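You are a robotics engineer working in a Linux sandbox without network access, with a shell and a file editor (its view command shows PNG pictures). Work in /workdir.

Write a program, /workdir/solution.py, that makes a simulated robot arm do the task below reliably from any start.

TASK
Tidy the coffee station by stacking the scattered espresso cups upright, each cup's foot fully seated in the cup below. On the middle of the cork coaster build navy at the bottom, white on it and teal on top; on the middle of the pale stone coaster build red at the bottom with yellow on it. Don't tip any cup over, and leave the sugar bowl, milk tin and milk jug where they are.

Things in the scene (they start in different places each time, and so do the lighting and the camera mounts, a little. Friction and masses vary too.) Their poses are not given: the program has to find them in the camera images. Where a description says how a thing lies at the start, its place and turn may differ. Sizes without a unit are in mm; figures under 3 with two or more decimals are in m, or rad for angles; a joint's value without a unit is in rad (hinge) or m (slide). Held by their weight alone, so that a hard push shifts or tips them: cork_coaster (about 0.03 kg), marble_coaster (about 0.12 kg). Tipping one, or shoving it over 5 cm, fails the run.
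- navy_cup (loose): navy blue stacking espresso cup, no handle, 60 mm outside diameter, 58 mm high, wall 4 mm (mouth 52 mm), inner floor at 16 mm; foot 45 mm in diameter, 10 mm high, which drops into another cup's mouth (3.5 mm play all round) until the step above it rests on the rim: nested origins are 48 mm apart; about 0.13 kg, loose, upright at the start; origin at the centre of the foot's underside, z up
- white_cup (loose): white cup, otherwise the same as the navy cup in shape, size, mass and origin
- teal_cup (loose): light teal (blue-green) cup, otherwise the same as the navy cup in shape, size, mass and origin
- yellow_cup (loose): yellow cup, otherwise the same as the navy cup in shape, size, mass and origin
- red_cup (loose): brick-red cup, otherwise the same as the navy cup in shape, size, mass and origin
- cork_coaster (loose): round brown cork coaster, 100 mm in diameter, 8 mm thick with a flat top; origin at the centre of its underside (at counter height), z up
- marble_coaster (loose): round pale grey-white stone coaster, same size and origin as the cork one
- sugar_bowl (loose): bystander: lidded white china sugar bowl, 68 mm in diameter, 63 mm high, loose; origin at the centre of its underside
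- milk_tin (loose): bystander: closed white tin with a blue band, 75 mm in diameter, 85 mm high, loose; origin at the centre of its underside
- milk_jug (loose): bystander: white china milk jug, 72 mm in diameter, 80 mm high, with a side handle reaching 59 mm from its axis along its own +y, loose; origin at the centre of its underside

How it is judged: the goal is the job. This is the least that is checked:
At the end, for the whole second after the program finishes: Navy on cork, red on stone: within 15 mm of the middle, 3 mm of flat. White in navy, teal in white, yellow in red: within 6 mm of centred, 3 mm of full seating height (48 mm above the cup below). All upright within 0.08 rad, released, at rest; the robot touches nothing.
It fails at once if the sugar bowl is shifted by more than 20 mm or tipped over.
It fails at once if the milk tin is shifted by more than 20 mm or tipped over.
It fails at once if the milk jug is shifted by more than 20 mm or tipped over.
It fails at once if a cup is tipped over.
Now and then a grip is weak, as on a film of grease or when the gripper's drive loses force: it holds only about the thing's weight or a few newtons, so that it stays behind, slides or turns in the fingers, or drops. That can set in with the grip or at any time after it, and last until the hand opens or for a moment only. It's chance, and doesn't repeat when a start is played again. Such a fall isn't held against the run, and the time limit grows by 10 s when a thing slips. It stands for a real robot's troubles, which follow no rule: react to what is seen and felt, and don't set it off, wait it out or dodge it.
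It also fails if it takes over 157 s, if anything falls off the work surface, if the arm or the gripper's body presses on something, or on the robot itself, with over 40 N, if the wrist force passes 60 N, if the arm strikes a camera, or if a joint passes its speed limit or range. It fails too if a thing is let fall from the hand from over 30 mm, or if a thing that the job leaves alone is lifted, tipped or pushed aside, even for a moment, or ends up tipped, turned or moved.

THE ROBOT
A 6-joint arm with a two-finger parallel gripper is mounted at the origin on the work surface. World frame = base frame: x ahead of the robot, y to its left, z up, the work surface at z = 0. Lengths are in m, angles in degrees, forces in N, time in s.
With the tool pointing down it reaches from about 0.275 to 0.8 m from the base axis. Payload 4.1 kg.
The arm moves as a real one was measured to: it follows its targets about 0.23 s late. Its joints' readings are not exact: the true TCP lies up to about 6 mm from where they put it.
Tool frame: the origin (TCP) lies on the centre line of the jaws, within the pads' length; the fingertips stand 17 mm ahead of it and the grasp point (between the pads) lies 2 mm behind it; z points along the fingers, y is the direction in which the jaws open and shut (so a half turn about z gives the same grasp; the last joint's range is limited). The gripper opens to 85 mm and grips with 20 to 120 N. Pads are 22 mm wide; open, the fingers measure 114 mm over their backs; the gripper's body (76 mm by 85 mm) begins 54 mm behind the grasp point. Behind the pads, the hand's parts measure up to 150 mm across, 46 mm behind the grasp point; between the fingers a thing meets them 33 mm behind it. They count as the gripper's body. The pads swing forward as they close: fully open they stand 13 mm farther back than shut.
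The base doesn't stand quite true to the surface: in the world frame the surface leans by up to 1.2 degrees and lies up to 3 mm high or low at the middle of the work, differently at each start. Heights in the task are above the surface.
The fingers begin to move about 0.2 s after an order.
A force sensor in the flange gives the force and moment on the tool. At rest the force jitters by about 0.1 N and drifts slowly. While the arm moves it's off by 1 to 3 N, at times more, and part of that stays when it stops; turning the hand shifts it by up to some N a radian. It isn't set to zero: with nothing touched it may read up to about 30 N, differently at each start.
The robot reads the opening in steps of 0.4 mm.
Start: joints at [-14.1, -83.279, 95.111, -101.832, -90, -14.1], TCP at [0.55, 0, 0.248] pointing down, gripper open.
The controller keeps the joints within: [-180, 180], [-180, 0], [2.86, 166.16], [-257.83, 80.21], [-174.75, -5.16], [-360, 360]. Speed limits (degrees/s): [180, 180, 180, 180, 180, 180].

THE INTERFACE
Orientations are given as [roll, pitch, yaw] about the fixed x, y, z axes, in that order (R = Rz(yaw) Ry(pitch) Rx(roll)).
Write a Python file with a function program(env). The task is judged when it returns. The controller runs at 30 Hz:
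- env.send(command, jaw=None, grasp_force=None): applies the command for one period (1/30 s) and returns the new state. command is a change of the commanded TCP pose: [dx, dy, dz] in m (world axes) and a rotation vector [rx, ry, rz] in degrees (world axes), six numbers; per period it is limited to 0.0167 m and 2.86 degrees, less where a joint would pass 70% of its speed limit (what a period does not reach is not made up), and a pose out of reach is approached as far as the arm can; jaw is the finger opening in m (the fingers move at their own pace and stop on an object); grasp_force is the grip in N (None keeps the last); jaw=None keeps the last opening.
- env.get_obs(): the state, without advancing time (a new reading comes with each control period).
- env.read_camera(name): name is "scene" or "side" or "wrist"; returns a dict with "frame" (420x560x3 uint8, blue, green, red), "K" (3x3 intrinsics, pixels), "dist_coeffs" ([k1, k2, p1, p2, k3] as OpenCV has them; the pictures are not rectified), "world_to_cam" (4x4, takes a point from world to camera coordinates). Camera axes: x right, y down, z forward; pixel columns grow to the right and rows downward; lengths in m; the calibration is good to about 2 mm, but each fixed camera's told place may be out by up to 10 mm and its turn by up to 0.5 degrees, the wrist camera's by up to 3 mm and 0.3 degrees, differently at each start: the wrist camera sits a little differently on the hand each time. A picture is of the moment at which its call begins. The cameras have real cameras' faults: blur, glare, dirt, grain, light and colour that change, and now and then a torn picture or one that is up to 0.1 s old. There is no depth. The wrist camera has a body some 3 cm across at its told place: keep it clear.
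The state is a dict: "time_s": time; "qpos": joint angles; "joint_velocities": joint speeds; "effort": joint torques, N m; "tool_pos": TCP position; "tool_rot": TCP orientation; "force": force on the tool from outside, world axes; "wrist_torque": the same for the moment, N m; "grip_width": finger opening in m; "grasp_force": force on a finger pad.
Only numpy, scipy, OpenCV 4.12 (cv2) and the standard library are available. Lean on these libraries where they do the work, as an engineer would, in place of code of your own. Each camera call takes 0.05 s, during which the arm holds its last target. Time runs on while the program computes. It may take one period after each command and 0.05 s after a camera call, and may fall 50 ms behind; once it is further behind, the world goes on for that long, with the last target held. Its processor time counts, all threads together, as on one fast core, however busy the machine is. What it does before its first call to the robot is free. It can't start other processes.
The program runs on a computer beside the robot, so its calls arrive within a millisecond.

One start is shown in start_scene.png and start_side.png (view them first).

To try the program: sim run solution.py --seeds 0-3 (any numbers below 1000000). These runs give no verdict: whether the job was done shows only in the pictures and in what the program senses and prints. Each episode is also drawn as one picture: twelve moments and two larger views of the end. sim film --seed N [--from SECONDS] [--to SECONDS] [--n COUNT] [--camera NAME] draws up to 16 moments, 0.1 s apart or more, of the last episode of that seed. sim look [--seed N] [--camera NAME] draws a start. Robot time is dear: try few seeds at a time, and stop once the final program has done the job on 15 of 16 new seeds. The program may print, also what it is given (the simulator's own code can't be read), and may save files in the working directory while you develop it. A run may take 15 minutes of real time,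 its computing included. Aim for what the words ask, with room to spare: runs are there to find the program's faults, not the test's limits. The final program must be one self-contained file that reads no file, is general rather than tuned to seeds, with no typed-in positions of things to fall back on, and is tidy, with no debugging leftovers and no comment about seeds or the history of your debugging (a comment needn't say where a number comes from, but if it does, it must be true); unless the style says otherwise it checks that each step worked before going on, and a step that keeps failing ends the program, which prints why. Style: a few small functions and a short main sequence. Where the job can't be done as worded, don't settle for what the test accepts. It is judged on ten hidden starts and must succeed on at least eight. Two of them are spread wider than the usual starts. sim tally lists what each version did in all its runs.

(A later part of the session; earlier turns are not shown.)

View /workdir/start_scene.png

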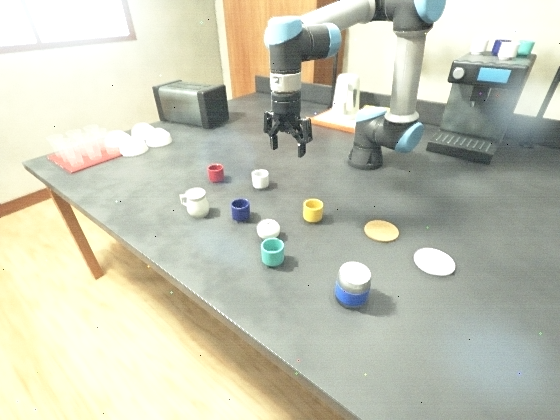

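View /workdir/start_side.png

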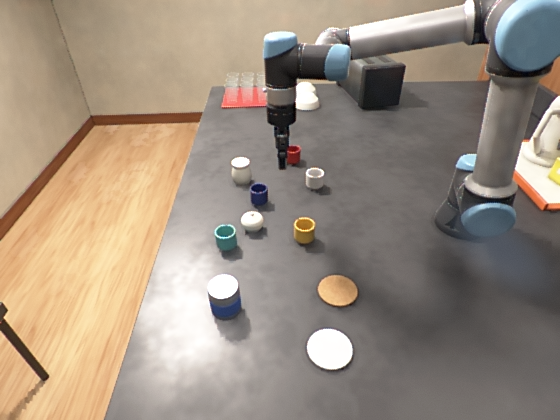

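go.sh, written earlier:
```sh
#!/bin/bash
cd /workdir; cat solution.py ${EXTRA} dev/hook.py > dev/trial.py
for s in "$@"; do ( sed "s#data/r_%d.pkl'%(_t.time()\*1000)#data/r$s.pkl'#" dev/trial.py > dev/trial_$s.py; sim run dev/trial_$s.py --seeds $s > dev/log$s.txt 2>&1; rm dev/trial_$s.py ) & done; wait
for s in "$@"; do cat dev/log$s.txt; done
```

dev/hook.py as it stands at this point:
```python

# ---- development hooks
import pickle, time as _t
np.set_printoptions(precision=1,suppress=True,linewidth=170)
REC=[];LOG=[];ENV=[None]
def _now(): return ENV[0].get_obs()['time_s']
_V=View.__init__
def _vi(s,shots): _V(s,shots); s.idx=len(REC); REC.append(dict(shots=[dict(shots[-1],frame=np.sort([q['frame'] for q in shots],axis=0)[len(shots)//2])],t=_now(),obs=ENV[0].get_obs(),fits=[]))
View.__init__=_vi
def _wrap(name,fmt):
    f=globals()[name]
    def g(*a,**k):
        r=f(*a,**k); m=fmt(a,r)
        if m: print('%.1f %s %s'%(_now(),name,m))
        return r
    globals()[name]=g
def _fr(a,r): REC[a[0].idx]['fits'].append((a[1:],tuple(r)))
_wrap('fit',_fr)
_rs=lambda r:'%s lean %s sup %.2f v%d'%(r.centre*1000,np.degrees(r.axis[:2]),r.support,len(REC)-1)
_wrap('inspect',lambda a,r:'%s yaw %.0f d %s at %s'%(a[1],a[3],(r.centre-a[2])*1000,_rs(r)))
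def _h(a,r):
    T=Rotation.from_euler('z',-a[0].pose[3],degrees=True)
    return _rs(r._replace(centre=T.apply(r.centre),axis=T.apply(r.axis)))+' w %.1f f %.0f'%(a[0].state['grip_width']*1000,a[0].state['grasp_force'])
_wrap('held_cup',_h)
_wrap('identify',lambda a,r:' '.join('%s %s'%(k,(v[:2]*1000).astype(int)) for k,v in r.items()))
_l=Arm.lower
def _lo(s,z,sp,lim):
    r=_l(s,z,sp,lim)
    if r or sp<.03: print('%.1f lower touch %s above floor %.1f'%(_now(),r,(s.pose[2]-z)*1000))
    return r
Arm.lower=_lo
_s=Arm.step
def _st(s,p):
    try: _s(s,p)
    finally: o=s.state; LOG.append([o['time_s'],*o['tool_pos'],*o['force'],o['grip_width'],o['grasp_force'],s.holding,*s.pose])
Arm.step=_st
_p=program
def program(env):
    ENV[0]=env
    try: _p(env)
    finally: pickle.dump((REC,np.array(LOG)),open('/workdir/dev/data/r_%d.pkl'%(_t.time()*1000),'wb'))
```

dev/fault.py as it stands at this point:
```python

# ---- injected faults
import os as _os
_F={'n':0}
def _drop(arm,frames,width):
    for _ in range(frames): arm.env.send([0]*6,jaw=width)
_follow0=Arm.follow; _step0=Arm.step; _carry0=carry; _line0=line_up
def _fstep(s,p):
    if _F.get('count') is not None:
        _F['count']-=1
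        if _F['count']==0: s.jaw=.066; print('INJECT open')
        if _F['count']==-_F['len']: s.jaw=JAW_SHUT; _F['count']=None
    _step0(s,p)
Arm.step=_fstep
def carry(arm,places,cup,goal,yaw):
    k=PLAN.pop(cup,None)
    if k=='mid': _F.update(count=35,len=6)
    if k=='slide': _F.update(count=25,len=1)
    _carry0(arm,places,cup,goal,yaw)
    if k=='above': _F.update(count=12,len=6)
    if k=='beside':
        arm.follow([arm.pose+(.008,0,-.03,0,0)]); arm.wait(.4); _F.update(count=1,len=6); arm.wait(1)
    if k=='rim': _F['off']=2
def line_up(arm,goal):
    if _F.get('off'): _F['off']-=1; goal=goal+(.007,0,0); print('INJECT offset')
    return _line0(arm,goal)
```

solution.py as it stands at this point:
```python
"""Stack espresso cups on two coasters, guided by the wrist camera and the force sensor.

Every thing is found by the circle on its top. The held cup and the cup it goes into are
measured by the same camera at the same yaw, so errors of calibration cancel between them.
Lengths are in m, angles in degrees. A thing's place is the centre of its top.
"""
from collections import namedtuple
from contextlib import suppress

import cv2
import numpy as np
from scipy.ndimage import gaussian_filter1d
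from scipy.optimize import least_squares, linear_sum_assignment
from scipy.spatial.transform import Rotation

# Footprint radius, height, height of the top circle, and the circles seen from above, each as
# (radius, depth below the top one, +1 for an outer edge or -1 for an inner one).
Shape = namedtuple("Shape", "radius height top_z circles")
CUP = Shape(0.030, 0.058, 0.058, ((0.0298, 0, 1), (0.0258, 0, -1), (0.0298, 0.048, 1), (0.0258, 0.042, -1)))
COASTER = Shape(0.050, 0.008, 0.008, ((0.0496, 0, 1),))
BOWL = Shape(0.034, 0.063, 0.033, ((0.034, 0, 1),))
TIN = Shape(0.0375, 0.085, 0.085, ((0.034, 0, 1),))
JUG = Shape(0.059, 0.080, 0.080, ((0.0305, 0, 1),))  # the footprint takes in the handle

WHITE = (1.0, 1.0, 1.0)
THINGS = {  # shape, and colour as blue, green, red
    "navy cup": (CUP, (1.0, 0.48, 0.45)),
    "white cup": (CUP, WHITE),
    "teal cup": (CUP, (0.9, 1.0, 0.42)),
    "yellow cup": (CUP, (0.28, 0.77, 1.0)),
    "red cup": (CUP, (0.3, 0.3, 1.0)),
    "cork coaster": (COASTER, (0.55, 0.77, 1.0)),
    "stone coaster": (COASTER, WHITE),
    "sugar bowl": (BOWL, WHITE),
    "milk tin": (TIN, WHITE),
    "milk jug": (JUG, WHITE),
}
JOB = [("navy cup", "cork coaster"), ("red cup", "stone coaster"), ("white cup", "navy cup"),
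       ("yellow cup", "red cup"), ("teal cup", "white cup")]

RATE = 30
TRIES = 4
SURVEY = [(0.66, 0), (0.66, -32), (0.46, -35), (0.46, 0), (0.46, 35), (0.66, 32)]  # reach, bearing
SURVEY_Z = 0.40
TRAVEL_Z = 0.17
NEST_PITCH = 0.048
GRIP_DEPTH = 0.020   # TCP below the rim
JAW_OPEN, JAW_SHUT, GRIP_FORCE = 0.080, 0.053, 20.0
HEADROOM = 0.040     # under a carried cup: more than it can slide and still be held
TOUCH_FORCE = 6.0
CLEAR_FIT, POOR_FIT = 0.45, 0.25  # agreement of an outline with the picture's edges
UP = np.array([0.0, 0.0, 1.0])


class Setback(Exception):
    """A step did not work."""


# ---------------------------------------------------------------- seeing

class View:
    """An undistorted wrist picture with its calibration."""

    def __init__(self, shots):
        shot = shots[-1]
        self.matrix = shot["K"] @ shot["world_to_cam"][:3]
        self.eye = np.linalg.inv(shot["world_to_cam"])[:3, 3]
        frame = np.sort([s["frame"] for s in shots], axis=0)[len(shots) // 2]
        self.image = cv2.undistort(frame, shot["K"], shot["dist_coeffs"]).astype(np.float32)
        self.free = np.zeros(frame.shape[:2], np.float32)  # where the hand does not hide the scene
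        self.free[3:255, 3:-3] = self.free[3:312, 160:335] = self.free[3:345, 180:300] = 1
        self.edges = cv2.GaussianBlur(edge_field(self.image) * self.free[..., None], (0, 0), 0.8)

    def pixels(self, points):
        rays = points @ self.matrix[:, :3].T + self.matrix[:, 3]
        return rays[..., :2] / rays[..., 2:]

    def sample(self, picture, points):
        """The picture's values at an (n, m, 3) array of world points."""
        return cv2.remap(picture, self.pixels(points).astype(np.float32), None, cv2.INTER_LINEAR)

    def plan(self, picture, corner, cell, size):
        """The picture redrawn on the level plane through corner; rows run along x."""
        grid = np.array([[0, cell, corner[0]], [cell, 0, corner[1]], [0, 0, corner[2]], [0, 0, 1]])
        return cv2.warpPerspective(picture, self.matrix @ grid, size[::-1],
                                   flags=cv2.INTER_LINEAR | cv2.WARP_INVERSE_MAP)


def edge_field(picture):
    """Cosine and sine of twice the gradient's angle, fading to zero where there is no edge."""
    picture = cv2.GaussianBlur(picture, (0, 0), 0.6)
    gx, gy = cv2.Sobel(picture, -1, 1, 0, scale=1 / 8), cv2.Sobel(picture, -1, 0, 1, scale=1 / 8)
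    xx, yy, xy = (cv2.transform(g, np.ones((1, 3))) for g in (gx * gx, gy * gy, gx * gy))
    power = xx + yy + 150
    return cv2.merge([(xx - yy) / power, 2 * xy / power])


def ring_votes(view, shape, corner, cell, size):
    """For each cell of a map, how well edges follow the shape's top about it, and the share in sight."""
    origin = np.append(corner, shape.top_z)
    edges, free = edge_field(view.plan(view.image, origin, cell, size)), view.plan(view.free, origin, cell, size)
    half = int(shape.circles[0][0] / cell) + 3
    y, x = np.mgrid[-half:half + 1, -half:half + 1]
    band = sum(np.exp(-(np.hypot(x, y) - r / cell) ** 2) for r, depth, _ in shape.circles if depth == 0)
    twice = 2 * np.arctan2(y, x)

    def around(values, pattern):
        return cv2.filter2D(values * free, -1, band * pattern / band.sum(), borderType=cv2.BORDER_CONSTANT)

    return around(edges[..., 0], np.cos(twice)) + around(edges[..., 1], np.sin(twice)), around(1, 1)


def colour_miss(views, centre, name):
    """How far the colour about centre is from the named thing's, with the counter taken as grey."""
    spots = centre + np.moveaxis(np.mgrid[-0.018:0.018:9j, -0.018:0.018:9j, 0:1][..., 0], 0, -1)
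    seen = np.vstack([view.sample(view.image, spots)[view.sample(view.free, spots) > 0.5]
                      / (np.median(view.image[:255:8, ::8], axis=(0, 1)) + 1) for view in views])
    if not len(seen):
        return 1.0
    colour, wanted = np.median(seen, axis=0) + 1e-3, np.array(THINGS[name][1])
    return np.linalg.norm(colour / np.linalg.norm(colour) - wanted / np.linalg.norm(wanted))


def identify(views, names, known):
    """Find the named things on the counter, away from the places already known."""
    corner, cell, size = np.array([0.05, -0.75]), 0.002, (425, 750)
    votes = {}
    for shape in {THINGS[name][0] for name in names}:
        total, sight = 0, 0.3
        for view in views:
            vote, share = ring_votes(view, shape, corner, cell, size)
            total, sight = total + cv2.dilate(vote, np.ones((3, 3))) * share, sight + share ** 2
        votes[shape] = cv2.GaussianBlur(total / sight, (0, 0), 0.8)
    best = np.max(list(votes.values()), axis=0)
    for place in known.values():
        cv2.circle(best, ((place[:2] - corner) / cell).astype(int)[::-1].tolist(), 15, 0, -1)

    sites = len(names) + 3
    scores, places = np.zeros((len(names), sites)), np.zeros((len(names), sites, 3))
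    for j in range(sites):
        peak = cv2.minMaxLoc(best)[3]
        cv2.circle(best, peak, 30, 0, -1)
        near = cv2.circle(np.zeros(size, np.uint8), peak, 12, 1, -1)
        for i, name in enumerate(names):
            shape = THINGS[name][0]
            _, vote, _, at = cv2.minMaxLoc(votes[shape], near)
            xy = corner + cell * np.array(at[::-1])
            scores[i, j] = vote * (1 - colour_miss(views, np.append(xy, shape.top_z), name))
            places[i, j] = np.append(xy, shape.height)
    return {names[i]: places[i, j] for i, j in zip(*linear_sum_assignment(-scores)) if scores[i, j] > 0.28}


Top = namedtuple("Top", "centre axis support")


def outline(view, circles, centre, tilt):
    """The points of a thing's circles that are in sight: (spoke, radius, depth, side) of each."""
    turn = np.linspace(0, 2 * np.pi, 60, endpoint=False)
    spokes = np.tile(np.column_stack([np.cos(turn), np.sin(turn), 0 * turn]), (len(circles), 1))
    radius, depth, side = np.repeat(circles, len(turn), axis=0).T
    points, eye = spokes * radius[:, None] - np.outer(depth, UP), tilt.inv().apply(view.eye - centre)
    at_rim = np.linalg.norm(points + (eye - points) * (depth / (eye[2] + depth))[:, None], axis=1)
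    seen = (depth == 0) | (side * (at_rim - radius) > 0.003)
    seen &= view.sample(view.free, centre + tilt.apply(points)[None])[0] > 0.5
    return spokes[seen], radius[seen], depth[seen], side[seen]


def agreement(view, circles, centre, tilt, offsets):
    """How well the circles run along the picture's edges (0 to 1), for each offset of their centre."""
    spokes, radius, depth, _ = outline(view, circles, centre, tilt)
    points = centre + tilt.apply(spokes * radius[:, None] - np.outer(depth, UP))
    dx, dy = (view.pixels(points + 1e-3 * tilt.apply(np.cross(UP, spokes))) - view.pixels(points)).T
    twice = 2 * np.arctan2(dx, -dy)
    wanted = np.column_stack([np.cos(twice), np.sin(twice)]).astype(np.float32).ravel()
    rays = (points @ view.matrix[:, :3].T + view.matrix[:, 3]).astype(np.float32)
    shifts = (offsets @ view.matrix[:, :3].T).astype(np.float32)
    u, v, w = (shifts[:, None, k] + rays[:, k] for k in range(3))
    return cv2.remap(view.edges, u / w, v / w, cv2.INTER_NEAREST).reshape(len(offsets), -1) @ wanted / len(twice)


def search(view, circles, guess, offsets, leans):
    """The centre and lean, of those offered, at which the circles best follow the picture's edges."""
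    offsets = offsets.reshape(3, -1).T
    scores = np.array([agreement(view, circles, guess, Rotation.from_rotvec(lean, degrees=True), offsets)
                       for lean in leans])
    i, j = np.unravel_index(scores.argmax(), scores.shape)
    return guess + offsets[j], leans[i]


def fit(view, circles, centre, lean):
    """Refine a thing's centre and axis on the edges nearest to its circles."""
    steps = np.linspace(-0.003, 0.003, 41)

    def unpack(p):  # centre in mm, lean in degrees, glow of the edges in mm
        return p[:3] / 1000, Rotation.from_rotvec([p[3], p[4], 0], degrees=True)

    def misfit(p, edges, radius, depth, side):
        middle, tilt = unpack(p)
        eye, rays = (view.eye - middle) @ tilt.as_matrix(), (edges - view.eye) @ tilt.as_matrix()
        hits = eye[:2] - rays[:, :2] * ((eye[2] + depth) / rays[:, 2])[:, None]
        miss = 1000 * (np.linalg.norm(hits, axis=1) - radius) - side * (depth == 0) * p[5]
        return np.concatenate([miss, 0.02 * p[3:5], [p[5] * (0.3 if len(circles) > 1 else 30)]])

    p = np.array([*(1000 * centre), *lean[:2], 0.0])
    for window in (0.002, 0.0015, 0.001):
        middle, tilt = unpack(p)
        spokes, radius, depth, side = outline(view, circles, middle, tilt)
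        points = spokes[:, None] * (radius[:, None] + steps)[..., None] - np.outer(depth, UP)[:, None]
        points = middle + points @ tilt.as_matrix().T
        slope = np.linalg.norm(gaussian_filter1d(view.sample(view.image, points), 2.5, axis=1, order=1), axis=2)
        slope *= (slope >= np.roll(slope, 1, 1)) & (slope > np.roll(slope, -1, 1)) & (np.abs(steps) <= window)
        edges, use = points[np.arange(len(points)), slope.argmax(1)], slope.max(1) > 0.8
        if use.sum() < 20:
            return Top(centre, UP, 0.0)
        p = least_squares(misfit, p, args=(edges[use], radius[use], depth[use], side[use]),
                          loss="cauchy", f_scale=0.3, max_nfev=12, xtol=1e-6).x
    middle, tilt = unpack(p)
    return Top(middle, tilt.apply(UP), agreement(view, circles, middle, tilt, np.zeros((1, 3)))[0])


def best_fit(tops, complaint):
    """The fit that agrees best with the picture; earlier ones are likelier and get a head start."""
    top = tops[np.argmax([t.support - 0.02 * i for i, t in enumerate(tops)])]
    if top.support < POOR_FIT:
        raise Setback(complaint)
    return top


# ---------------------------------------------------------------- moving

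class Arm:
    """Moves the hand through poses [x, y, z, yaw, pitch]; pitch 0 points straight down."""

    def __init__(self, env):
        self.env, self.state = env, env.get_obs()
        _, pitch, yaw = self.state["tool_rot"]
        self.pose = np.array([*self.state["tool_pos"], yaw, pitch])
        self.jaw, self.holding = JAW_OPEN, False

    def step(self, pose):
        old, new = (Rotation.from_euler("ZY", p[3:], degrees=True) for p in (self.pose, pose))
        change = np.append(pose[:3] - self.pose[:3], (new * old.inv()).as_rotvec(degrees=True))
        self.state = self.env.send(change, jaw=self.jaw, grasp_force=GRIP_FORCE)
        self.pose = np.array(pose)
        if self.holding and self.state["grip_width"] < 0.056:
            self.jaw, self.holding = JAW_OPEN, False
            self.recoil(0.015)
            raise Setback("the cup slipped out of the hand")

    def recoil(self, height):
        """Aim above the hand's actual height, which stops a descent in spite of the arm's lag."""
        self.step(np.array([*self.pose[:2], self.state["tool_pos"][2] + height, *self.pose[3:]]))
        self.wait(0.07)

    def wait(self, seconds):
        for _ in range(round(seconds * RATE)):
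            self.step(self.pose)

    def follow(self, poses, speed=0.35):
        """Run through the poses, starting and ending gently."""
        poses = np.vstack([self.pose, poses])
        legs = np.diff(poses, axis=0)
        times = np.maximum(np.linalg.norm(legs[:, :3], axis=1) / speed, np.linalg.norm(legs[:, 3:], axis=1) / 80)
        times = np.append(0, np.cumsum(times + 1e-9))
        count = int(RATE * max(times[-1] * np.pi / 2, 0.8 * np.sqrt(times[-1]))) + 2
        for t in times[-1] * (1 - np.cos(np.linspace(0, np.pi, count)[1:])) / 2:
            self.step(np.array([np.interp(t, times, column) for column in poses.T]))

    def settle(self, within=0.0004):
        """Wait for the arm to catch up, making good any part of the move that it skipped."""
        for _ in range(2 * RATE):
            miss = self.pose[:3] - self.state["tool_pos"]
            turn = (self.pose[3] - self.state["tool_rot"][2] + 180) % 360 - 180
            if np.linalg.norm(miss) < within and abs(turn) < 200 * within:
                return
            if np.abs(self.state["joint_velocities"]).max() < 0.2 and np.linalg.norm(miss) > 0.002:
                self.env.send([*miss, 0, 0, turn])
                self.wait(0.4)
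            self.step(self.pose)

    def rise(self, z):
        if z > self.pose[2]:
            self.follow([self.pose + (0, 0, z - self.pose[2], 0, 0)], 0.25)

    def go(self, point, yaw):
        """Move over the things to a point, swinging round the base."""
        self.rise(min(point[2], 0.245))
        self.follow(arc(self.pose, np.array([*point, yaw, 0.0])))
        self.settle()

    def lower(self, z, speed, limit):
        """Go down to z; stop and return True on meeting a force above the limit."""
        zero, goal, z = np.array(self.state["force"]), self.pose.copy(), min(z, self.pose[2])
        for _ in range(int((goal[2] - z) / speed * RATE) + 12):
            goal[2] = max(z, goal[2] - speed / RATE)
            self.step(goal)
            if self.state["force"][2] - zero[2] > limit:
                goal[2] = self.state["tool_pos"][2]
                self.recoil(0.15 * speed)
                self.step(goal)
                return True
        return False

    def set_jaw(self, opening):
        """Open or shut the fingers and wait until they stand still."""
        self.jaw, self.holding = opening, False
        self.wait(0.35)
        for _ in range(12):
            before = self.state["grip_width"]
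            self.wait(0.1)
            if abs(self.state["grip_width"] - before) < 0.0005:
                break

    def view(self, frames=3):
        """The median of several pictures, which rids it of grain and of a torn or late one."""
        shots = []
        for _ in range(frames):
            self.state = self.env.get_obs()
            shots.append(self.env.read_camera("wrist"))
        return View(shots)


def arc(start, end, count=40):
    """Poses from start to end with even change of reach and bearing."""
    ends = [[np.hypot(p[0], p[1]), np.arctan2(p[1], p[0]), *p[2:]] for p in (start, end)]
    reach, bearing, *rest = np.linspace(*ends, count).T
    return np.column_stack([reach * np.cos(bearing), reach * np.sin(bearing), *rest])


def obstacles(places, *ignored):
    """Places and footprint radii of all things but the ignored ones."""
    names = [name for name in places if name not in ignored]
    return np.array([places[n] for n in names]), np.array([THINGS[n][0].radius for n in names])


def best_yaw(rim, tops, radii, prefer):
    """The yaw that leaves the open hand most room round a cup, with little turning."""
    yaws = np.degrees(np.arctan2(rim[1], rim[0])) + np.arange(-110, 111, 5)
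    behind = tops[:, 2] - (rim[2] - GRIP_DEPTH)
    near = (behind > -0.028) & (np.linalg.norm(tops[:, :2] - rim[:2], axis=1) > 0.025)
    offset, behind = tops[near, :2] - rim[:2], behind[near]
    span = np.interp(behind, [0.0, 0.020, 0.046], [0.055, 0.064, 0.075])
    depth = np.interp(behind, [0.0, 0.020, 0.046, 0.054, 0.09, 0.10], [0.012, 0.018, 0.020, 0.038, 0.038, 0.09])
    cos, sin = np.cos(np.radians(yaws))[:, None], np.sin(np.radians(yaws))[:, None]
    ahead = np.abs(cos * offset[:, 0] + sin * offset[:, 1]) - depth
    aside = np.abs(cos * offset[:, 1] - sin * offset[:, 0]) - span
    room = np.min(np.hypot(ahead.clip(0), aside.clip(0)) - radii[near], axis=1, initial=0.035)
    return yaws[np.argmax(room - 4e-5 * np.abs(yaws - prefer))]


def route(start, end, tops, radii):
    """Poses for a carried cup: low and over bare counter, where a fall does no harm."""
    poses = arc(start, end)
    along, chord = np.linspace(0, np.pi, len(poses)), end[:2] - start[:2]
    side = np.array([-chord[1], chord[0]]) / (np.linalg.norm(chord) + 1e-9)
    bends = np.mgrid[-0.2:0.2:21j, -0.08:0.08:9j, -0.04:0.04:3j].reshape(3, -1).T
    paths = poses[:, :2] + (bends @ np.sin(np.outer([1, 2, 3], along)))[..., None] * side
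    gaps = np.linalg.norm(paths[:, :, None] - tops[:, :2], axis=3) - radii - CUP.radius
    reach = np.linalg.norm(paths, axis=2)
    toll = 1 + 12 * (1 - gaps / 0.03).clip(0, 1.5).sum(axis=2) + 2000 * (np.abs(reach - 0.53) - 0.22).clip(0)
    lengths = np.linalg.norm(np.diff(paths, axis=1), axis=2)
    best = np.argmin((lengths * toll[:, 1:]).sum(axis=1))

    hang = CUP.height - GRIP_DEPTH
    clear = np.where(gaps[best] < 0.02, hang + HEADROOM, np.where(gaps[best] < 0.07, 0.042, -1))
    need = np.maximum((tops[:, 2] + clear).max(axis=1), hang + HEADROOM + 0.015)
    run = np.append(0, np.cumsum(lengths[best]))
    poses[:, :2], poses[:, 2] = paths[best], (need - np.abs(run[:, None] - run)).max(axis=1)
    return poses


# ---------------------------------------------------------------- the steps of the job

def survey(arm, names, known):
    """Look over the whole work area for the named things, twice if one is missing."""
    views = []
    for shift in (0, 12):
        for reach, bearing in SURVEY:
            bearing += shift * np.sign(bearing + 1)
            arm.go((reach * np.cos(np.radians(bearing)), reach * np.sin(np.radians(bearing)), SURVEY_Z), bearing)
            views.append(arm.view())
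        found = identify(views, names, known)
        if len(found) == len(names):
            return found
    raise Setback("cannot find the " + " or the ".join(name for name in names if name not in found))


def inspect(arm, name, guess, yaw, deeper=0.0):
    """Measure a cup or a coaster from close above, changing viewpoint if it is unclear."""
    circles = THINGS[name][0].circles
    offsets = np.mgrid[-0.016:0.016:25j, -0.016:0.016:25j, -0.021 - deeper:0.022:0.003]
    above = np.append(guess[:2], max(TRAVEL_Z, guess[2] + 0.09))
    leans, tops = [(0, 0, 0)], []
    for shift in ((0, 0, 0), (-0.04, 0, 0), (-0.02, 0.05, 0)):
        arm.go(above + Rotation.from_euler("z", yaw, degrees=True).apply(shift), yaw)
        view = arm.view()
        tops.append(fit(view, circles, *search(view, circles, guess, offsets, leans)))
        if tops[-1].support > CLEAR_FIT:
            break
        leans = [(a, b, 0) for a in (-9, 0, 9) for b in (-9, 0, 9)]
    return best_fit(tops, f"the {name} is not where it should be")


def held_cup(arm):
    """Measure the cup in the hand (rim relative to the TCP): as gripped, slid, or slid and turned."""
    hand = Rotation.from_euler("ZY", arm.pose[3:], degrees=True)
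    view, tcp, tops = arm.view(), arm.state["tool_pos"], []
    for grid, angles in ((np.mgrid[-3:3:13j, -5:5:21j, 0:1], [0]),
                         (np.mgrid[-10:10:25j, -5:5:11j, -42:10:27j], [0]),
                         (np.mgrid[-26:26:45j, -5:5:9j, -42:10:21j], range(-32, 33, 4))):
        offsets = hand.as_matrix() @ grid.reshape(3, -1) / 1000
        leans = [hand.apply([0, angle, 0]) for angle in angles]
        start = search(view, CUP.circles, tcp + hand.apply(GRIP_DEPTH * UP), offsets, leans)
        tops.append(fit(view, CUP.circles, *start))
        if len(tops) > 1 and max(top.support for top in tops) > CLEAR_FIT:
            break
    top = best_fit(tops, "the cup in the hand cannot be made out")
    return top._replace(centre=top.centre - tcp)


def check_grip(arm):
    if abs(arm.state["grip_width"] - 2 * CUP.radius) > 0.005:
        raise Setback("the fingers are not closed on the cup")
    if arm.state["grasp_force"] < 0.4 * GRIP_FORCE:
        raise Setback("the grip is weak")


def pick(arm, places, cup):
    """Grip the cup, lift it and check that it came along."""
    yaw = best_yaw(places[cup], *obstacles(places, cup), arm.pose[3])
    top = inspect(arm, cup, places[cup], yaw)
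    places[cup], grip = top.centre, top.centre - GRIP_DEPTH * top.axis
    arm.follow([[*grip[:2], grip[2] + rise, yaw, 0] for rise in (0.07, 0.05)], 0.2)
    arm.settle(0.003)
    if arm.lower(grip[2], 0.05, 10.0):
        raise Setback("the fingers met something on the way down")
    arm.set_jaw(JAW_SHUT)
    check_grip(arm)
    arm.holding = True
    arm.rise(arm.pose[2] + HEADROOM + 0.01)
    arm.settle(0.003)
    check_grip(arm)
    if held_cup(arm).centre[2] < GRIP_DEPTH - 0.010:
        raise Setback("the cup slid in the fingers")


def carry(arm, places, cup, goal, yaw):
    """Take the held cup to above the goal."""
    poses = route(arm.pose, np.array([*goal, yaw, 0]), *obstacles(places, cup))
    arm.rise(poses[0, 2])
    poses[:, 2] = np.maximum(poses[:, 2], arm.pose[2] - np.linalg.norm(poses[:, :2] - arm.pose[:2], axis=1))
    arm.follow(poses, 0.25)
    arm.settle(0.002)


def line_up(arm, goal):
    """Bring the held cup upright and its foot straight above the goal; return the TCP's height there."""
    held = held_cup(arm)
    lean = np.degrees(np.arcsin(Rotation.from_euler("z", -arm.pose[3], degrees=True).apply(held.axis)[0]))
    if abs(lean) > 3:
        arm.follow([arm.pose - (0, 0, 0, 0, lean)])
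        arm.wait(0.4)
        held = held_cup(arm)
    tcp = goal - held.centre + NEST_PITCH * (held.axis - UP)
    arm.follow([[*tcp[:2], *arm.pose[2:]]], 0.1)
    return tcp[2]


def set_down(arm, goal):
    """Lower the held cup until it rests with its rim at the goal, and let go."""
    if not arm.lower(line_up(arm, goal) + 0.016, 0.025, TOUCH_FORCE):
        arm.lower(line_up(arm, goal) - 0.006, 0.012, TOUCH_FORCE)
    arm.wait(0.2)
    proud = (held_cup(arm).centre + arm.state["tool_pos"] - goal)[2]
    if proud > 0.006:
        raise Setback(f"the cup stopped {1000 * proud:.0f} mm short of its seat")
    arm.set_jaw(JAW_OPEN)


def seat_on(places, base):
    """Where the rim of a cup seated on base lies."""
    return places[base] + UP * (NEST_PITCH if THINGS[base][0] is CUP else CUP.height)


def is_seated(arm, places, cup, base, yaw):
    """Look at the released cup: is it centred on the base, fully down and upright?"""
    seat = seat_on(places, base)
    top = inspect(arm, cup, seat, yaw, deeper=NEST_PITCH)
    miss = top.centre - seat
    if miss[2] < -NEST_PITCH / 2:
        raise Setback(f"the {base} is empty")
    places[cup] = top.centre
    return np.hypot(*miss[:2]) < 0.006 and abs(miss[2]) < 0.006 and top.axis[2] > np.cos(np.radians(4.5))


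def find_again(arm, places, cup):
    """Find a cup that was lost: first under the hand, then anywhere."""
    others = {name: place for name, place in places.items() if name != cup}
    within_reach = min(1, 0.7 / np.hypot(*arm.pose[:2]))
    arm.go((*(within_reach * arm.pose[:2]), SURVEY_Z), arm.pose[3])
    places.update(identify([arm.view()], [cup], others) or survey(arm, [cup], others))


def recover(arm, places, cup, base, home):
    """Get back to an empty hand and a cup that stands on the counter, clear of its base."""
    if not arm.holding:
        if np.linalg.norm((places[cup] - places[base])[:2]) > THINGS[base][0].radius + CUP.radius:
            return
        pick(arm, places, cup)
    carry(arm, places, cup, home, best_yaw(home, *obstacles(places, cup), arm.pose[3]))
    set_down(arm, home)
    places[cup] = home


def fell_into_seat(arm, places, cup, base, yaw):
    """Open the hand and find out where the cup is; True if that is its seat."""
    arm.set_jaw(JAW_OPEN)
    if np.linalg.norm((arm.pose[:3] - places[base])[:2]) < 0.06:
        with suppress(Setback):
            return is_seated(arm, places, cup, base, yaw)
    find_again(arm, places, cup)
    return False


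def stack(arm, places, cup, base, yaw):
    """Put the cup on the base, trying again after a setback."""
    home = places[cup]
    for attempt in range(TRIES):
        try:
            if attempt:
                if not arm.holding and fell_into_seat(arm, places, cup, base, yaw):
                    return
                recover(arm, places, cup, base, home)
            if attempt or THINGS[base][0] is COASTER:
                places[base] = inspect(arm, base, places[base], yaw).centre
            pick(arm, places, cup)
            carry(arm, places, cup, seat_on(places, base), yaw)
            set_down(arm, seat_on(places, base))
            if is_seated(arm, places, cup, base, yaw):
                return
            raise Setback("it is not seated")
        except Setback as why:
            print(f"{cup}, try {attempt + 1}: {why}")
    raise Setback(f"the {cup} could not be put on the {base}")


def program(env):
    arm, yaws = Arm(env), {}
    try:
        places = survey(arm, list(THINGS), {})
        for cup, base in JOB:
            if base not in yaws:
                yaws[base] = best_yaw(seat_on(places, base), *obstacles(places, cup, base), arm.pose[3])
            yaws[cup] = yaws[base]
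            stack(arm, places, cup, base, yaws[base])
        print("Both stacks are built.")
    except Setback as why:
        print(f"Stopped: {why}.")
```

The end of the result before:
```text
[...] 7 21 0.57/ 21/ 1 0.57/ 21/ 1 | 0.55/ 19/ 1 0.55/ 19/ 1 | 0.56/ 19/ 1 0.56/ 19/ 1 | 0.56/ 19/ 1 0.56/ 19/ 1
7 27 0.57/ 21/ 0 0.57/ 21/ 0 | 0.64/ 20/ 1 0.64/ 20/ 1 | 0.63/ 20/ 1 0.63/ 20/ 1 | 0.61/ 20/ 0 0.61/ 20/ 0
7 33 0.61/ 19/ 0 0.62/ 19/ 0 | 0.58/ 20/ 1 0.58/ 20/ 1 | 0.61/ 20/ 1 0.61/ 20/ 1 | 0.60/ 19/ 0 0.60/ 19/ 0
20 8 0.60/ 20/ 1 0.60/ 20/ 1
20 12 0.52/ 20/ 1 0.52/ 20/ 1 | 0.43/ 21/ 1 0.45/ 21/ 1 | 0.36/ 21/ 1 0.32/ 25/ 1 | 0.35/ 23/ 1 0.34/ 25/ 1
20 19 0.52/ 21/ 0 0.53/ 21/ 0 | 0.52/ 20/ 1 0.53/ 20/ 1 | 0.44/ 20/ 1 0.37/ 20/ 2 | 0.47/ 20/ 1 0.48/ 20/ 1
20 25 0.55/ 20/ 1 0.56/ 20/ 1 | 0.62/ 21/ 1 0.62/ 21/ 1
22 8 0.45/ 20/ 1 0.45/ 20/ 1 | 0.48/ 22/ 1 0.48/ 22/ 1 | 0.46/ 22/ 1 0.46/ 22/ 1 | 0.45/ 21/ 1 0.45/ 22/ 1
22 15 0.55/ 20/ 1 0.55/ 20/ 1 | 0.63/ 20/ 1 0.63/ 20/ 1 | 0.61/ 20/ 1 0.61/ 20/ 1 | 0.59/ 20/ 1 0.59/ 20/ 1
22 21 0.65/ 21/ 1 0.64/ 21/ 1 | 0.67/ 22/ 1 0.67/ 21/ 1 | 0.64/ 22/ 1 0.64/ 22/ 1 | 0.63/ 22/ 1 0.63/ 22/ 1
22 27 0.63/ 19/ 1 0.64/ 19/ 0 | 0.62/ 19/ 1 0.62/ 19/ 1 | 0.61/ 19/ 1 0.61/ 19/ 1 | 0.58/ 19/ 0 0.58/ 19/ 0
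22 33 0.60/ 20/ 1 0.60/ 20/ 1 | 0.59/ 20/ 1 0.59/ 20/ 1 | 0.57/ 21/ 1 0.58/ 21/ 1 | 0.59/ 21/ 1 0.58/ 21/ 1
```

```bash
cd /workdir; cat > dev/ed.py <<'E'
s=open('solution.py').read()
a=s.index('class Arm:'); b=s.index('def arc(')
s=s[:a]+'''class Arm:
    """Moves the hand, pointing down, through poses [x, y, z, yaw]."""

    def __init__(self, env):
        self.env, self.state = env, env.get_obs()
        self.pose = np.append(self.state["tool_pos"], self.state["tool_rot"][2])
        self.jaw, self.holding = JAW_OPEN, False

    def step(self, pose):
        """Aim at the pose for one period, watching for the loss of a held cup."""
        change = np.subtract(pose, self.pose)
        self.state = self.env.send([*change[:3], 0, 0, change[3]], jaw=self.jaw, grasp_force=GRIP_FORCE)
        self.pose = np.array(pose)
        if self.holding and self.state["grip_width"] < JAW_SHUT + 0.003:
            self.jaw, self.holding = JAW_OPEN, False
            self.recoil(0.015)
            raise Setback("the cup slipped out of the hand")

    def wait(self, seconds):
        for _ in range(round(seconds * RATE)):
            self.step(self.pose)

    def at_height(self, z):
        return [*self.pose[:2], z, self.pose[3]]

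    def recoil(self, height):
        """Aim above the hand's actual height, which stops a descent in spite of the arm's lag."""
        self.step(self.at_height(self.state["tool_pos"][2] + height))
        self.wait(0.07)

    def follow(self, poses, speed=0.35):
        """Run through the poses, starting and ending gently."""
        poses = np.vstack([self.pose, poses])
        legs = np.diff(poses, axis=0)
        times = np.maximum(np.linalg.norm(legs[:, :3], axis=1) / speed, np.abs(legs[:, 3]) / TURN_SPEED)
        times = np.append(0, np.cumsum(times + 1e-9))
        count = int(RATE * max(times[-1] * np.pi / 2, 0.8 * np.sqrt(times[-1]))) + 2
        for t in times[-1] * (1 - np.cos(np.linspace(0, np.pi, count)[1:])) / 2:
            self.step([np.interp(t, times, column) for column in poses.T])

    def settle(self, within=0.0004):
        """Wait for the arm to catch up, making good any part of the move that it skipped."""
        for _ in range(RATE):
            miss = self.pose[:3] - self.state["tool_pos"]
            turn = (self.pose[3] - self.state["tool_rot"][2] + 180) % 360 - 180
            if np.linalg.norm(miss) < within and abs(turn) < 200 * within:
                return
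            if np.abs(self.state["joint_velocities"]).max() < 0.2 and np.linalg.norm(miss) > 0.002:
                self.env.send([*miss, 0, 0, turn])
                self.wait(0.4)
            self.step(self.pose)

    def rise(self, z):
        if z > self.pose[2]:
            self.follow([self.at_height(z)], 0.25)

    def go(self, point, yaw):
        """Move the empty hand over the things to a point, swinging round the base."""
        self.rise(min(point[2], ABOVE_STACKS_Z))
        self.follow(arc(self.pose, [*point, yaw]))
        self.settle()

    def lower(self, z, speed, limit=TOUCH_FORCE):
        """Go down to z; stop and return True on meeting a force above the limit."""
        zero, z = self.state["force"][2], min(z, self.pose[2])
        for _ in range(int(((self.pose[2] - z) / speed + 0.4) * RATE)):
            self.step(self.at_height(max(z, self.pose[2] - speed / RATE)))
            if self.state["force"][2] - zero > limit:
                touch = self.state["tool_pos"][2]
                self.recoil(0.15 * speed)
                self.step(self.at_height(touch))
                return True
        return False

    def set_jaw(self, opening):
        """Open or shut the fingers and wait until they stand still."""
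        self.jaw, self.holding = opening, False
        self.wait(0.35)
        for _ in range(12):
            before = self.state["grip_width"]
            self.wait(0.1)
            if abs(self.state["grip_width"] - before) < 0.0005:
                break

    def view(self):
        shots = []
        for _ in range(5):
            self.state = self.env.get_obs()
            shots.append(self.env.read_camera("wrist"))
        return View(shots)


def turned(vectors, yaw):
    """Vectors given in the hand's heading, in world axes."""
    return Rotation.from_euler("z", yaw, degrees=True).apply(vectors)


'''+s[b:]
a=s.index('def inspect(')
s=s[:a]+'''def inspect(arm, name, guess, yaw, deeper=0.0):
    """Measure a cup or a coaster from close above, changing viewpoint if it is unclear."""
    offsets = grid_mm(np.mgrid[-16:16:25j, -16:16:25j, -21 - 1000 * deeper:22:3])
    above = np.append(guess[:2], max(TRAVEL_Z, guess[2] + 0.09))
    leans, tops = [LEVEL], []
    for shift in ((0, 0, 0), (-0.04, 0, 0), (-0.02, 0.05, 0)):
        arm.go(above + turned(shift, yaw), yaw)
        tops.append(locate(arm.view(), THINGS[name][0].circles, guess, offsets, leans))
        if tops[-1].support > CLEAR_FIT:
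            break
        leans = [(a, b, 0) for a in (-9, 0, 9) for b in (-9, 0, 9)]
    if best_fit(tops).support < POOR_FIT:
        raise Setback(f"the {name} is not where it should be")
    return best_fit(tops)


def held_cup(arm, least_support):
    """Measure the cup in the hand, as gripped or slid down; its rim is given relative to the TCP."""
    view, tcp = arm.view(), arm.state["tool_pos"]
    gripped, slid = np.mgrid[-4:4:17j, -5:5:21j, 0:1], np.mgrid[-8:8:25j, -5:5:15j, -39:10:1.5]
    top = best_fit([locate(view, CUP.circles, tcp + GRIP_DEPTH * UP, turned(grid_mm(grid), arm.pose[3]))
                    for grid in (gripped, slid)])
    if top.support < least_support or not upright(top):
        raise Setback("the cup has turned in the fingers or cannot be made out")
    return top._replace(centre=top.centre - tcp)


def check_grip(arm):
    if abs(arm.state["grip_width"] - 2 * CUP.radius) > 0.004:
        raise Setback("the fingers are not closed on the cup")
    if arm.state["grasp_force"] < 0.4 * GRIP_FORCE:
        raise Setback("the grip is weak")


def pick(arm, places, cup):
    """Grip the cup, lift it, check that it came along, and return how it is held."""
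    yaw = best_yaw(places[cup], *obstacles(places, cup), arm.pose[3])
    top = inspect(arm, cup, places[cup], yaw)
    places[cup], grip = top.centre, top.centre - GRIP_DEPTH * top.axis
    arm.follow([[*grip[:2], grip[2] + rise, yaw] for rise in (0.07, 0.05)], 0.2)
    arm.settle(0.003)
    if arm.lower(grip[2], 0.05, limit=10.0):
        raise Setback("the fingers met something on the way down")
    arm.set_jaw(JAW_SHUT)
    check_grip(arm)
    arm.holding = True
    arm.rise(arm.pose[2] + HEADROOM + 0.01)
    arm.settle(0.003)
    check_grip(arm)
    held = held_cup(arm, 0.2)
    if held.centre[2] < GRIP_DEPTH - 0.010:
        raise Setback("the cup slid in the fingers")
    return held


def carry(arm, places, cup, goal, yaw):
    """Take the held cup to above the goal."""
    poses = route(arm.pose, np.append(goal, yaw), *obstacles(places, cup))
    arm.rise(poses[0, 2])
    poses[:, 2] = np.maximum(poses[:, 2], arm.pose[2] - np.linalg.norm(poses[:, :2] - arm.pose[:2], axis=1))
    arm.follow(poses, 0.25)
    arm.settle(0.002)


def set_down(arm, seat, as_picked):
    """Line the cup's foot up with its seat, lower it until it rests there, and let go."""
    least_support = 0.55 * as_picked.support
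    for stop, speed in ((0.016, 0.025), (-0.006, 0.012)):
        held = held_cup(arm, least_support)
        tcp = seat - held.centre + NEST_PITCH * (held.axis - UP)
        arm.follow([[*tcp[:2], *arm.pose[2:]]], 0.1)
        if arm.lower(tcp[2] + stop, speed):
            break
    arm.wait(0.1)
    proud = (held_cup(arm, least_support).centre + arm.state["tool_pos"] - seat)[2]
    if proud > 0.006:
        raise Setback(f"the cup stopped {1000 * proud:.0f} mm short of its seat")
    arm.set_jaw(JAW_OPEN)


def put_back(arm, places, cup, home):
    """Stand the held cup on its first spot on the counter, by touch alone."""
    carry(arm, places, cup, home, best_yaw(home, *obstacles(places, cup), arm.pose[3]))
    arm.lower(home[2] - GRIP_DEPTH - 0.004, 0.02)
    arm.set_jaw(JAW_OPEN)
    places[cup] = home


def seat_on(places, base):
    """Where the rim of a cup seated on base lies."""
    return places[base] + UP * (NEST_PITCH if THINGS[base][0] is CUP else CUP.height)


def is_seated(arm, places, cup, base, yaw):
    """Look at the released cup: is it centred on the base, fully down and upright?"""
    seat = seat_on(places, base)
    top = inspect(arm, cup, seat, yaw, deeper=NEST_PITCH)
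    if top.centre[2] < seat[2] - NEST_PITCH / 2:
        raise Setback(f"the {base} is empty")
    places[cup] = top.centre
    return apart(top.centre, seat) < 0.006 and abs(top.centre[2] - seat[2]) < 0.006 and upright(top)


def fell_into_seat(arm, places, cup, base, yaw):
    """Find a cup that is not in the hand: on its base, under the hand, or anywhere. True if seated."""
    arm.set_jaw(JAW_OPEN)
    if apart(arm.pose, places[base]) < 0.05:
        with suppress(Setback):
            return is_seated(arm, places, cup, base, yaw)
    others = {name: place for name, place in places.items() if name != cup}
    within_reach = min(1, 0.7 / np.hypot(*arm.pose[:2]))
    arm.go((*(within_reach * arm.pose[:2]), SURVEY_Z), arm.pose[3])
    places.update(identify([arm.view()], [cup], others) or survey(arm, [cup], others))
    return False


def stack(arm, places, cup, base, yaw):
    """Put the cup on the base; after a setback, get it back onto the counter and start again."""
    home = places[cup]
    for attempt in range(TRIES):
        try:
            if attempt and not arm.holding:
                if fell_into_seat(arm, places, cup, base, yaw):
                    return
                if apart(places[cup], places[base]) < COASTER.radius + CUP.radius:
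                    pick(arm, places, cup)
            if arm.holding:
                home = places[cup] if apart(places[cup], home) < 0.02 else home
                put_back(arm, places, cup, home)
            if attempt or THINGS[base][0] is COASTER:
                places[base] = inspect(arm, base, places[base], yaw).centre
            held = pick(arm, places, cup)
            home = places[cup] if attempt == 0 else home
            carry(arm, places, cup, seat_on(places, base), yaw)
            set_down(arm, seat_on(places, base), held)
            if is_seated(arm, places, cup, base, yaw):
                return
            raise Setback("it is not seated")
        except Setback as why:
            print(f"{cup}, try {attempt + 1}: {why}")
    raise Setback(f"the {cup} could not be put on the {base}")


def program(env):
    arm, yaws = Arm(env), {}
    try:
        places = survey(arm, list(THINGS), {})
        for cup, base in JOB:
            if base not in yaws:
                yaws[base] = best_yaw(seat_on(places, base), *obstacles(places, cup, base), arm.pose[3])
            yaws[cup] = yaws[base]
            stack(arm, places, cup, base, yaws[base])
        print("Both stacks are built.")
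    except Setback as why:
        print(f"Stopped: {why}.")
'''
a=s.index('def search('); b=s.index('def fit(')
s=s[:a]+s[b:]
a=s.index('def best_fit('); b=s.index('# ---------------------------------------------------------------- moving')
s=s[:a]+'''def locate(view, circles, guess, offsets, leans=(LEVEL,)):
    """Try the offsets from the guess at each lean, and refine the best."""
    scores = np.array([agreement(view, circles, guess, Rotation.from_rotvec(lean, degrees=True), offsets)
                       for lean in leans])
    i, j = np.unravel_index(scores.argmax(), scores.shape)
    return fit(view, circles, guess + offsets[j], leans[i])


def best_fit(tops):
    """The fit that agrees best with its picture; earlier ones are likelier and get a head start."""
    return tops[np.argmax([top.support - 0.02 * i for i, top in enumerate(tops)])]


def upright(top):
    return top.axis[2] > np.cos(np.radians(4.5))


def grid_mm(grid):
    return grid.reshape(3, -1).T / 1000


def apart(a, b):
    return np.hypot(a[0] - b[0], a[1] - b[1])


'''+s[b:]
s=s.replace('''    """An undistorted wrist picture with its calibration."""''','''    """An undistorted wrist picture; a trimmed mean of shots rids it of grain and of a torn or late one."""''')
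s=s.replace('''frame = np.sort([s["frame"] for s in shots], axis=0)[len(shots) // 2]
        self.image = cv2.undistort(frame, shot["K"], shot["dist_coeffs"]).astype(np.float32)''','''frames = np.array([s["frame"] for s in shots])
        frame = (frames.sum(axis=0, dtype=np.float32) - frames.min(axis=0) - frames.max(axis=0)) / (len(shots) - 2)
        self.image = cv2.undistort(frame, shot["K"], shot["dist_coeffs"])''')
s=s.replace("TRIES = 4","TRIES = 5").replace("TRAVEL_Z = 0.17\n","TRAVEL_Z = 0.17\nABOVE_STACKS_Z = 0.245\nTURN_SPEED = 80.0\n").replace("UP = np.array([0.0, 0.0, 1.0])\n","UP = np.array([0.0, 0.0, 1.0])\nLEVEL = (0, 0, 0)\n")
open('solution.py','w').write(s)
h=open('dev/hook.py').read()
h=h.replace("shots=[dict(shots[-1],frame=np.sort([q['frame'] for q in shots],axis=0)[len(shots)//2])]","shots=[dict(shots[-1],frame=np.sort([q['frame'] for q in shots],axis=0)[1:4].mean(0).round().astype(np.uint8))]*3")
h=h.replace("def _lo(s,z,sp,lim):","def _lo(s,z,sp,limit=TOUCH_FORCE):").replace("_l(s,z,sp,lim)","_l(s,z,sp,limit)").replace("if r or sp<.03","if r or sp<.021")
open('dev/hook.py','w').write(h)
f=open('dev/fault.py').read()
f=f.replace("; _line0=line_up","; _sd0=set_down").replace("(.008,0,-.03,0,0)","(.008,0,-.03,0)").replace("_F['off']=2","_F['off']=1").replace("def line_up(arm,goal):","def set_down(arm,goal,h):").replace("_line0(arm,goal)","_sd0(arm,goal,h)")
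open('dev/fault.py','w').write(f)
E
python3 dev/ed.py
(cat dev/fault.py; echo "PLAN={'white cup':'above','yellow cup':'rim'}") > dev/f1.py
(cat dev/fault.py; echo "PLAN={'white cup':'beside','yellow cup':'slide'}") > dev/f2.py
(EXTRA=dev/f1.py dev/go.sh 20 > /dev/null &  sleep 2; EXTRA=dev/f2.py dev/go.sh 21 >/dev/null & sleep 2; dev/go.sh 23 24 > /dev/null; wait); cat dev/log2[0134].txt | grep -v "held_cup.* [12][0-9].[0-9]\] lean.*sup 0.[4-9].* f 2.$"
```

```text
seed 20: ran (132.84 s, 1.93 s of it while the program computed)
  peaks (forces smoothed over 0.04 s; joint_speed as a share of its limit): {'wrist_N': 20.85, 'joint_speed': 0.4}
  printed:
    13.3 identify navy cup [ 624 -136] white cup [ 462 -105] teal cup [ 504 -465] yellow cup [658  95] red cup [482 198] cork coaster [428 364] stone coaster [ 398 -207] sugar bowl [654  -2] milk tin [680 340] milk jug [ 698 -332]
    15.3 inspect cork coaster yaw 30 d [-0.1  2.9 -2.3] at [427.9 366.9   5.7] lean [-1.  0.] sup 0.89 v6
    18.5 inspect navy cup yaw 33 d [-0.9 -1.2  6.8] at [ 623.1 -137.2   64.8] lean [-1.  1.] sup 0.55 v7
    navy cup, try 1: the cup has turned in the fingers or cannot be made out
    36.5 lower touch True above floor 4.1
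    41.0 inspect cork coaster yaw 30 d [-0.   0.1  0.2] at [427.8 367.    6. ] lean [-1.   0.3] sup 0.89 v11
    44.3 inspect navy cup yaw 33 d [-0.2  0.  -0.3] at [ 622.9 -137.1   64.5] lean [-1.2  0.9] sup 0.55 v12
    navy cup, try 2: the cup has turned in the fingers or cannot be made out
    62.1 lower touch True above floor 4.2
    66.7 inspect cork coaster yaw 30 d [-0.  -0.  -0.1] at [427.8 367.    5.8] lean [-0.9  0.1] sup 0.89 v16
    70.0 inspect navy cup yaw 33 d [-0.2  0.2  0.3] at [ 622.7 -136.9   64.9] lean [-1.2  1. ] sup 0.55 v17
    navy cup, try 3: the cup has turned in the fingers or cannot be made out
    87.8 lower touch True above floor 4.1
    92.4 inspect cork coaster yaw 30 d [0.  0.  0.2] at [427.8 367.    6. ] lean [-1.   0.3] sup 0.89 v21
    95.6 inspect navy cup yaw 33 d [-0.2  0.  -0.2] at [ 622.5 -136.9   64.7] lean [-1.2  1. ] sup 0.55 v22
    103.7 held_cup [ 1.2  0.1 22.8] lean [0.3 1.2] sup 0.39 v24 w 58.5 f 22
    navy cup, try 4: the cup has turned in the fingers or cannot be made out
    113.5 lower touch True above floor 4.1
    118.0 inspect cork coaster yaw 30 d [-0.1  0.  -0. ] at [427.8 367.    6. ] lean [-1.1  0.3] sup 0.89 v26
    121.3 inspect navy cup yaw 33 d [-0.2  0.1 -0.1] at [ 622.3 -136.9   64.6] lean [-1.3  1.1] sup 0.56 v27
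    navy cup, try 5: the cup has turned in the fingers or cannot be made out
    Stopped: the navy cup could not be put on the cork coaster.
seed 20 drawn, picture: /workdir/pics/film_21_20.png
1 run
seed 21: ran (120.95 s, 1.92 s of it while the program computed)
  peaks (forces smoothed over 0.04 s; joint_speed as a share of its limit): {'wrist_N': 18.92, 'joint_speed': 0.4}
  printed:
    13.4 identify navy cup [ 426 -270] white cup [602  82] teal cup [ 554 -465] yellow cup [ 654 -109] red cup [684 132] cork coaster [378 320] stone coaster [536 322] sugar bowl [674 -14] milk tin [718 322] milk jug [ 716 -292]
    15.6 inspect cork coaster yaw 30 d [0.8 2.1 4. ] at [378.8 322.1  12. ] lean [1.7 0.3] sup 0.91 v6
    19.1 inspect navy cup yaw 33 d [0.8 3.1 7.7] at [ 426.8 -266.9   65.7] lean [1.3 1.3] sup 0.53 v7
    30.6 lower touch True above floor 6.5
    30.9 held_cup [ 1.2 -0.  21. ] lean [1.5 0.4] sup 0.51 v11 w 60.4 f 22
    33.1 inspect navy cup yaw 30 d [1.5 0.3 1.4] at [380.2 322.4  71.4] lean [0.6 0.6] sup 0.59 v12
    34.7 inspect stone coaster yaw 31 d [-0.4  2.7  2.3] at [535.6 324.7  10.3] lean [0.8 0.5] sup 0.94 v13
    36.5 inspect red cup yaw 31 d [-1.8 -0.1  1. ] at [682.2 131.9  59. ] lean [0.6 0.6] sup 0.67 v14
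    46.3 lower touch True above floor 5.8
    48.8 inspect red cup yaw 31 d [1.7 0.2 0.7] at [537.3 324.9  69. ] lean [0.6 0.8] sup 0.71 v19
    50.8 inspect white cup yaw -12 d [-0.6  0.8  2.3] at [601.4  82.8  60.3] lean [0.7 0.7] sup 0.77 v20
    INJECT open
    white cup, try 1: the cup has turned in the fingers or cannot be made out
    64.3 lower touch True above floor 27.1
    67.8 inspect navy cup yaw 30 d [1.3 0.1 0.2] at [381.6 322.5  71.6] lean [0.5 0.8] sup 0.60 v23
    70.1 inspect white cup yaw -7 d [ 8.5 -5.3  0.1] at [609.9  77.5  60.4] lean [0.5 0.7] sup 0.78 v24
    80.8 lower touch True above floor 5.5
    83.2 inspect white cup yaw 30 d [ 1.   0.1 -1.9] at [382.6 322.7 117.7] lean [0.5 0.6] sup 0.71 v29
    86.3 inspect yellow cup yaw 55 d [1.2 2.3 5.3] at [ 655.2 -107.7   63.3] lean [0.7 1.2] sup 0.74 v30
    INJECT open
    94.1 held_cup [ 0.5 -0.1 -0.6] lean [1.4 0.7] sup 0.64 v32 w 59.6 f 22
    95.4 held_cup [ 0.4 -0.1 -0.7] lean [1.4 0.8] sup 0.63 v33 w 59.6 f 22
    97.1 lower touch True above floor 5.9
    97.5 held_cup [ 0.4 -0.2 -0.6] lean [1.1 0.7] sup 0.61 v34 w 59.6 f 22
    99.5 inspect yellow cup yaw 31 d [1.2 0.4 0.5] at [538.6 325.3 117.4] lean [0.7 0.8] sup 0.69 v35
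    103.9 inspect teal cup yaw 30 d [ 1.1  3.4 10.2] at [ 555.1 -462.6   68.2] lean [1.1 1.5] sup 0.74 v36
    117.2 lower touch True above floor 7.2
    119.7 inspect teal cup yaw 30 d [0.9 0.2 0.4] at [383.5 322.9 166.1] lean [0.8 0.7] sup 0.70 v41
    Both stacks are built.
seed 21 drawn, picture: /workdir/pics/film_22_21.png
1 run
seed 23: ran (112.57 s, 2.63 s of it while the program computed)
  peaks (forces smoothed over 0.04 s; joint_speed as a share of its limit): {'wrist_N': 16.92, 'joint_speed': 0.4}
  printed:
    13.3 identify navy cup [ 630 -217] white cup [ 466 -406] teal cup [574 227] yellow cup [614   0] red cup [ 514 -252] cork coaster [494 435] stone coaster [320 338] sugar bowl [542 -83] milk tin [736 292] milk jug [ 698 -304]
    15.3 inspect cork coaster yaw 31 d [-0.6  1.4  4.5] at [493.4 437.4  12.5] lean [-0.2 -0.4] sup 0.88 v6
    19.1 inspect navy cup yaw -44 d [-1.2  2.5 10.1] at [ 628.8 -215.5   68.1] lean [-0.4  1.2] sup 0.62 v7
    32.2 lower touch True above floor 4.9
    34.7 inspect navy cup yaw 31 d [-0.1  0.1 -2.6] at [493.3 437.5  67.9] lean [0.  0.7] sup 0.65 v12
    36.5 inspect stone coaster yaw 32 d [0.3 3.2 2.8] at [320.3 341.2  10.8] lean [ 0.1 -0.1] sup 0.93 v13
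    40.1 inspect red cup yaw 34 d [ 2.1  1.6 10.2] at [ 516.1 -250.4   68.2] lean [-0.4  1.2] sup 0.66 v14
    43.9 held_cup [ 0.4 -0.1 19. ] lean [0.7 1.2] sup 0.48 v15 w 59.6 f 22
    52.0 lower touch True above floor 4.8
    54.5 inspect red cup yaw 32 d [ 0.   0.  -1.2] at [320.4 341.3  67.6] lean [-0.2  0.9] sup 0.59 v19
    61.5 inspect white cup yaw 34 d [ 6.7 -1.  10.3] at [ 472.7 -407.    68.3] lean [-0.7  1.5] sup 0.41 v22
    75.1 lower touch True above floor 7.8
    80.3 inspect white cup yaw 31 d [-0.4  0.3  0.5] at [492.9 437.8 116.4] lean [-0.6  0.7] sup 0.42 v29
    83.3 inspect yellow cup yaw 30 d [2.2 0.3 9.1] at [616.2   0.3  67.1] lean [-0.5  1.1] sup 0.64 v30
    92.9 held_cup [ 0.7 -0.2 20. ] lean [0.2 1. ] sup 0.61 v33 w 58.5 f 22
    94.5 lower touch True above floor 7.0
    97.0 inspect yellow cup yaw 32 d [-0.2  0.2  1. ] at [320.2 341.5 116.7] lean [-0.3  0.8] sup 0.52 v35
    99.0 inspect teal cup yaw 32 d [ 0.6 -0.1  5.7] at [574.6 227.9  63.7] lean [-0.5  1. ] sup 0.66 v36
    108.8 lower touch True above floor 7.6
    111.3 inspect teal cup yaw 31 d [-0.5 -0.1  0.5] at [492.3 437.7 164.8] lean [-0.1  0.7] sup 0.56 v41
    Both stacks are built.
seed 23 drawn, picture: /workdir/pics/film_23_23.png
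1 run
seed 24: ran (110.22 s, 2.11 s of it while the program computed)
  peaks (forces smoothed over 0.04 s; joint_speed as a share of its limit): {'wrist_N': 13.54, 'joint_speed': 0.4}
  printed:
    13.3 identify navy cup [474 158] white cup [ 484 -175] teal cup [ 582 -326] yellow cup [488 443] red cup [526   2] cork coaster [ 612 -185] stone coaster [592 158] sugar bowl [650  20] milk tin [704 296] milk jug [ 718 -310]
    16.8 inspect cork coaster yaw 8 d [-2.  -0.   1.7] at [ 610.  -186.     9.7] lean [-1.1 -0.2] sup 0.90 v6
    19.2 inspect navy cup yaw 8 d [-1.1  0.5  2.2] at [472.9 158.5  60.2] lean [-1.2 -0.7] sup 0.66 v7
    navy cup, try 1: the cup slipped out of the hand
    25.6 identify navy cup [476 158]
    28.4 inspect cork coaster yaw 8 d [-0.   0.  -0.2] at [ 609.9 -186.     9.5] lean [-1.1 -0. ] sup 0.90 v9
    30.8 inspect navy cup yaw 8 d [-2.2  1.5  2.1] at [473.8 159.5  60.1] lean [-1.2 -0.8] sup 0.67 v10
    42.3 lower touch True above floor 5.7
    44.8 inspect navy cup yaw 8 d [-0.  -0.2 -0.5] at [ 609.9 -186.1   67. ] lean [-0.3 -0.6] sup 0.69 v15
    47.1 inspect stone coaster yaw 10 d [ 0.4 -0.1  6.9] at [592.4 157.9  14.9] lean [-0.8 -0.6] sup 0.90 v16
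    48.7 inspect red cup yaw 10 d [-0.5  1.   2.1] at [525.5   3.   60.1] lean [-1.  -0.7] sup 0.71 v17
    58.0 lower touch True above floor 4.7
    60.5 inspect red cup yaw 10 d [ 0.2 -0.8 -0.8] at [592.7 157.1  72. ] lean [-0.7 -1.2] sup 0.66 v22
    65.3 inspect white cup yaw 10 d [-1.5  3.9 -3. ] at [ 482.5 -172.1   55. ] lean [-0.9 -0.2] sup 0.42 v25
    71.0 held_cup [-0.5  2.3 19.9] lean [-1.1 -0.1] sup 0.69 v27 w 58.1 f 31
    73.1 held_cup [-0.5  2.3 19.8] lean [-1.  -0.1] sup 0.69 v28 w 58.1 f 31
    74.9 lower touch True above floor 5.9
    75.2 held_cup [-0.4  2.3 19.9] lean [-1.1 -0.1] sup 0.66 v29 w 58.1 f 31
    77.3 inspect white cup yaw 8 d [-0.7 -0.4 -1.2] at [ 609.2 -186.5  113.9] lean [-1.  -0.7] sup 0.52 v30
    81.0 inspect yellow cup yaw 7 d [ 1.8 -0.  10.5] at [489.8 444.   68.5] lean [-1.  -1.7] sup 0.66 v31
    91.3 lower touch True above floor 6.2
    93.7 inspect yellow cup yaw 10 d [-0.2 -0.6  0.3] at [592.5 156.5 120.4] lean [-1. -1.] sup 0.56 v36
    96.7 inspect teal cup yaw -4 d [-1.7  0.3 -1.6] at [ 580.3 -325.7   56.4] lean [-0.9 -0.5] sup 0.70 v37
    106.4 lower touch True above floor 7.3
    108.9 inspect teal cup yaw 8 d [-0.8 -0.3  0.4] at [ 608.4 -186.8  162.2] lean [-0.7 -0.4] sup 0.71 v42
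    Both stacks are built.
seed 24 drawn, picture: /workdir/pics/film_24_24.png
1 run
```

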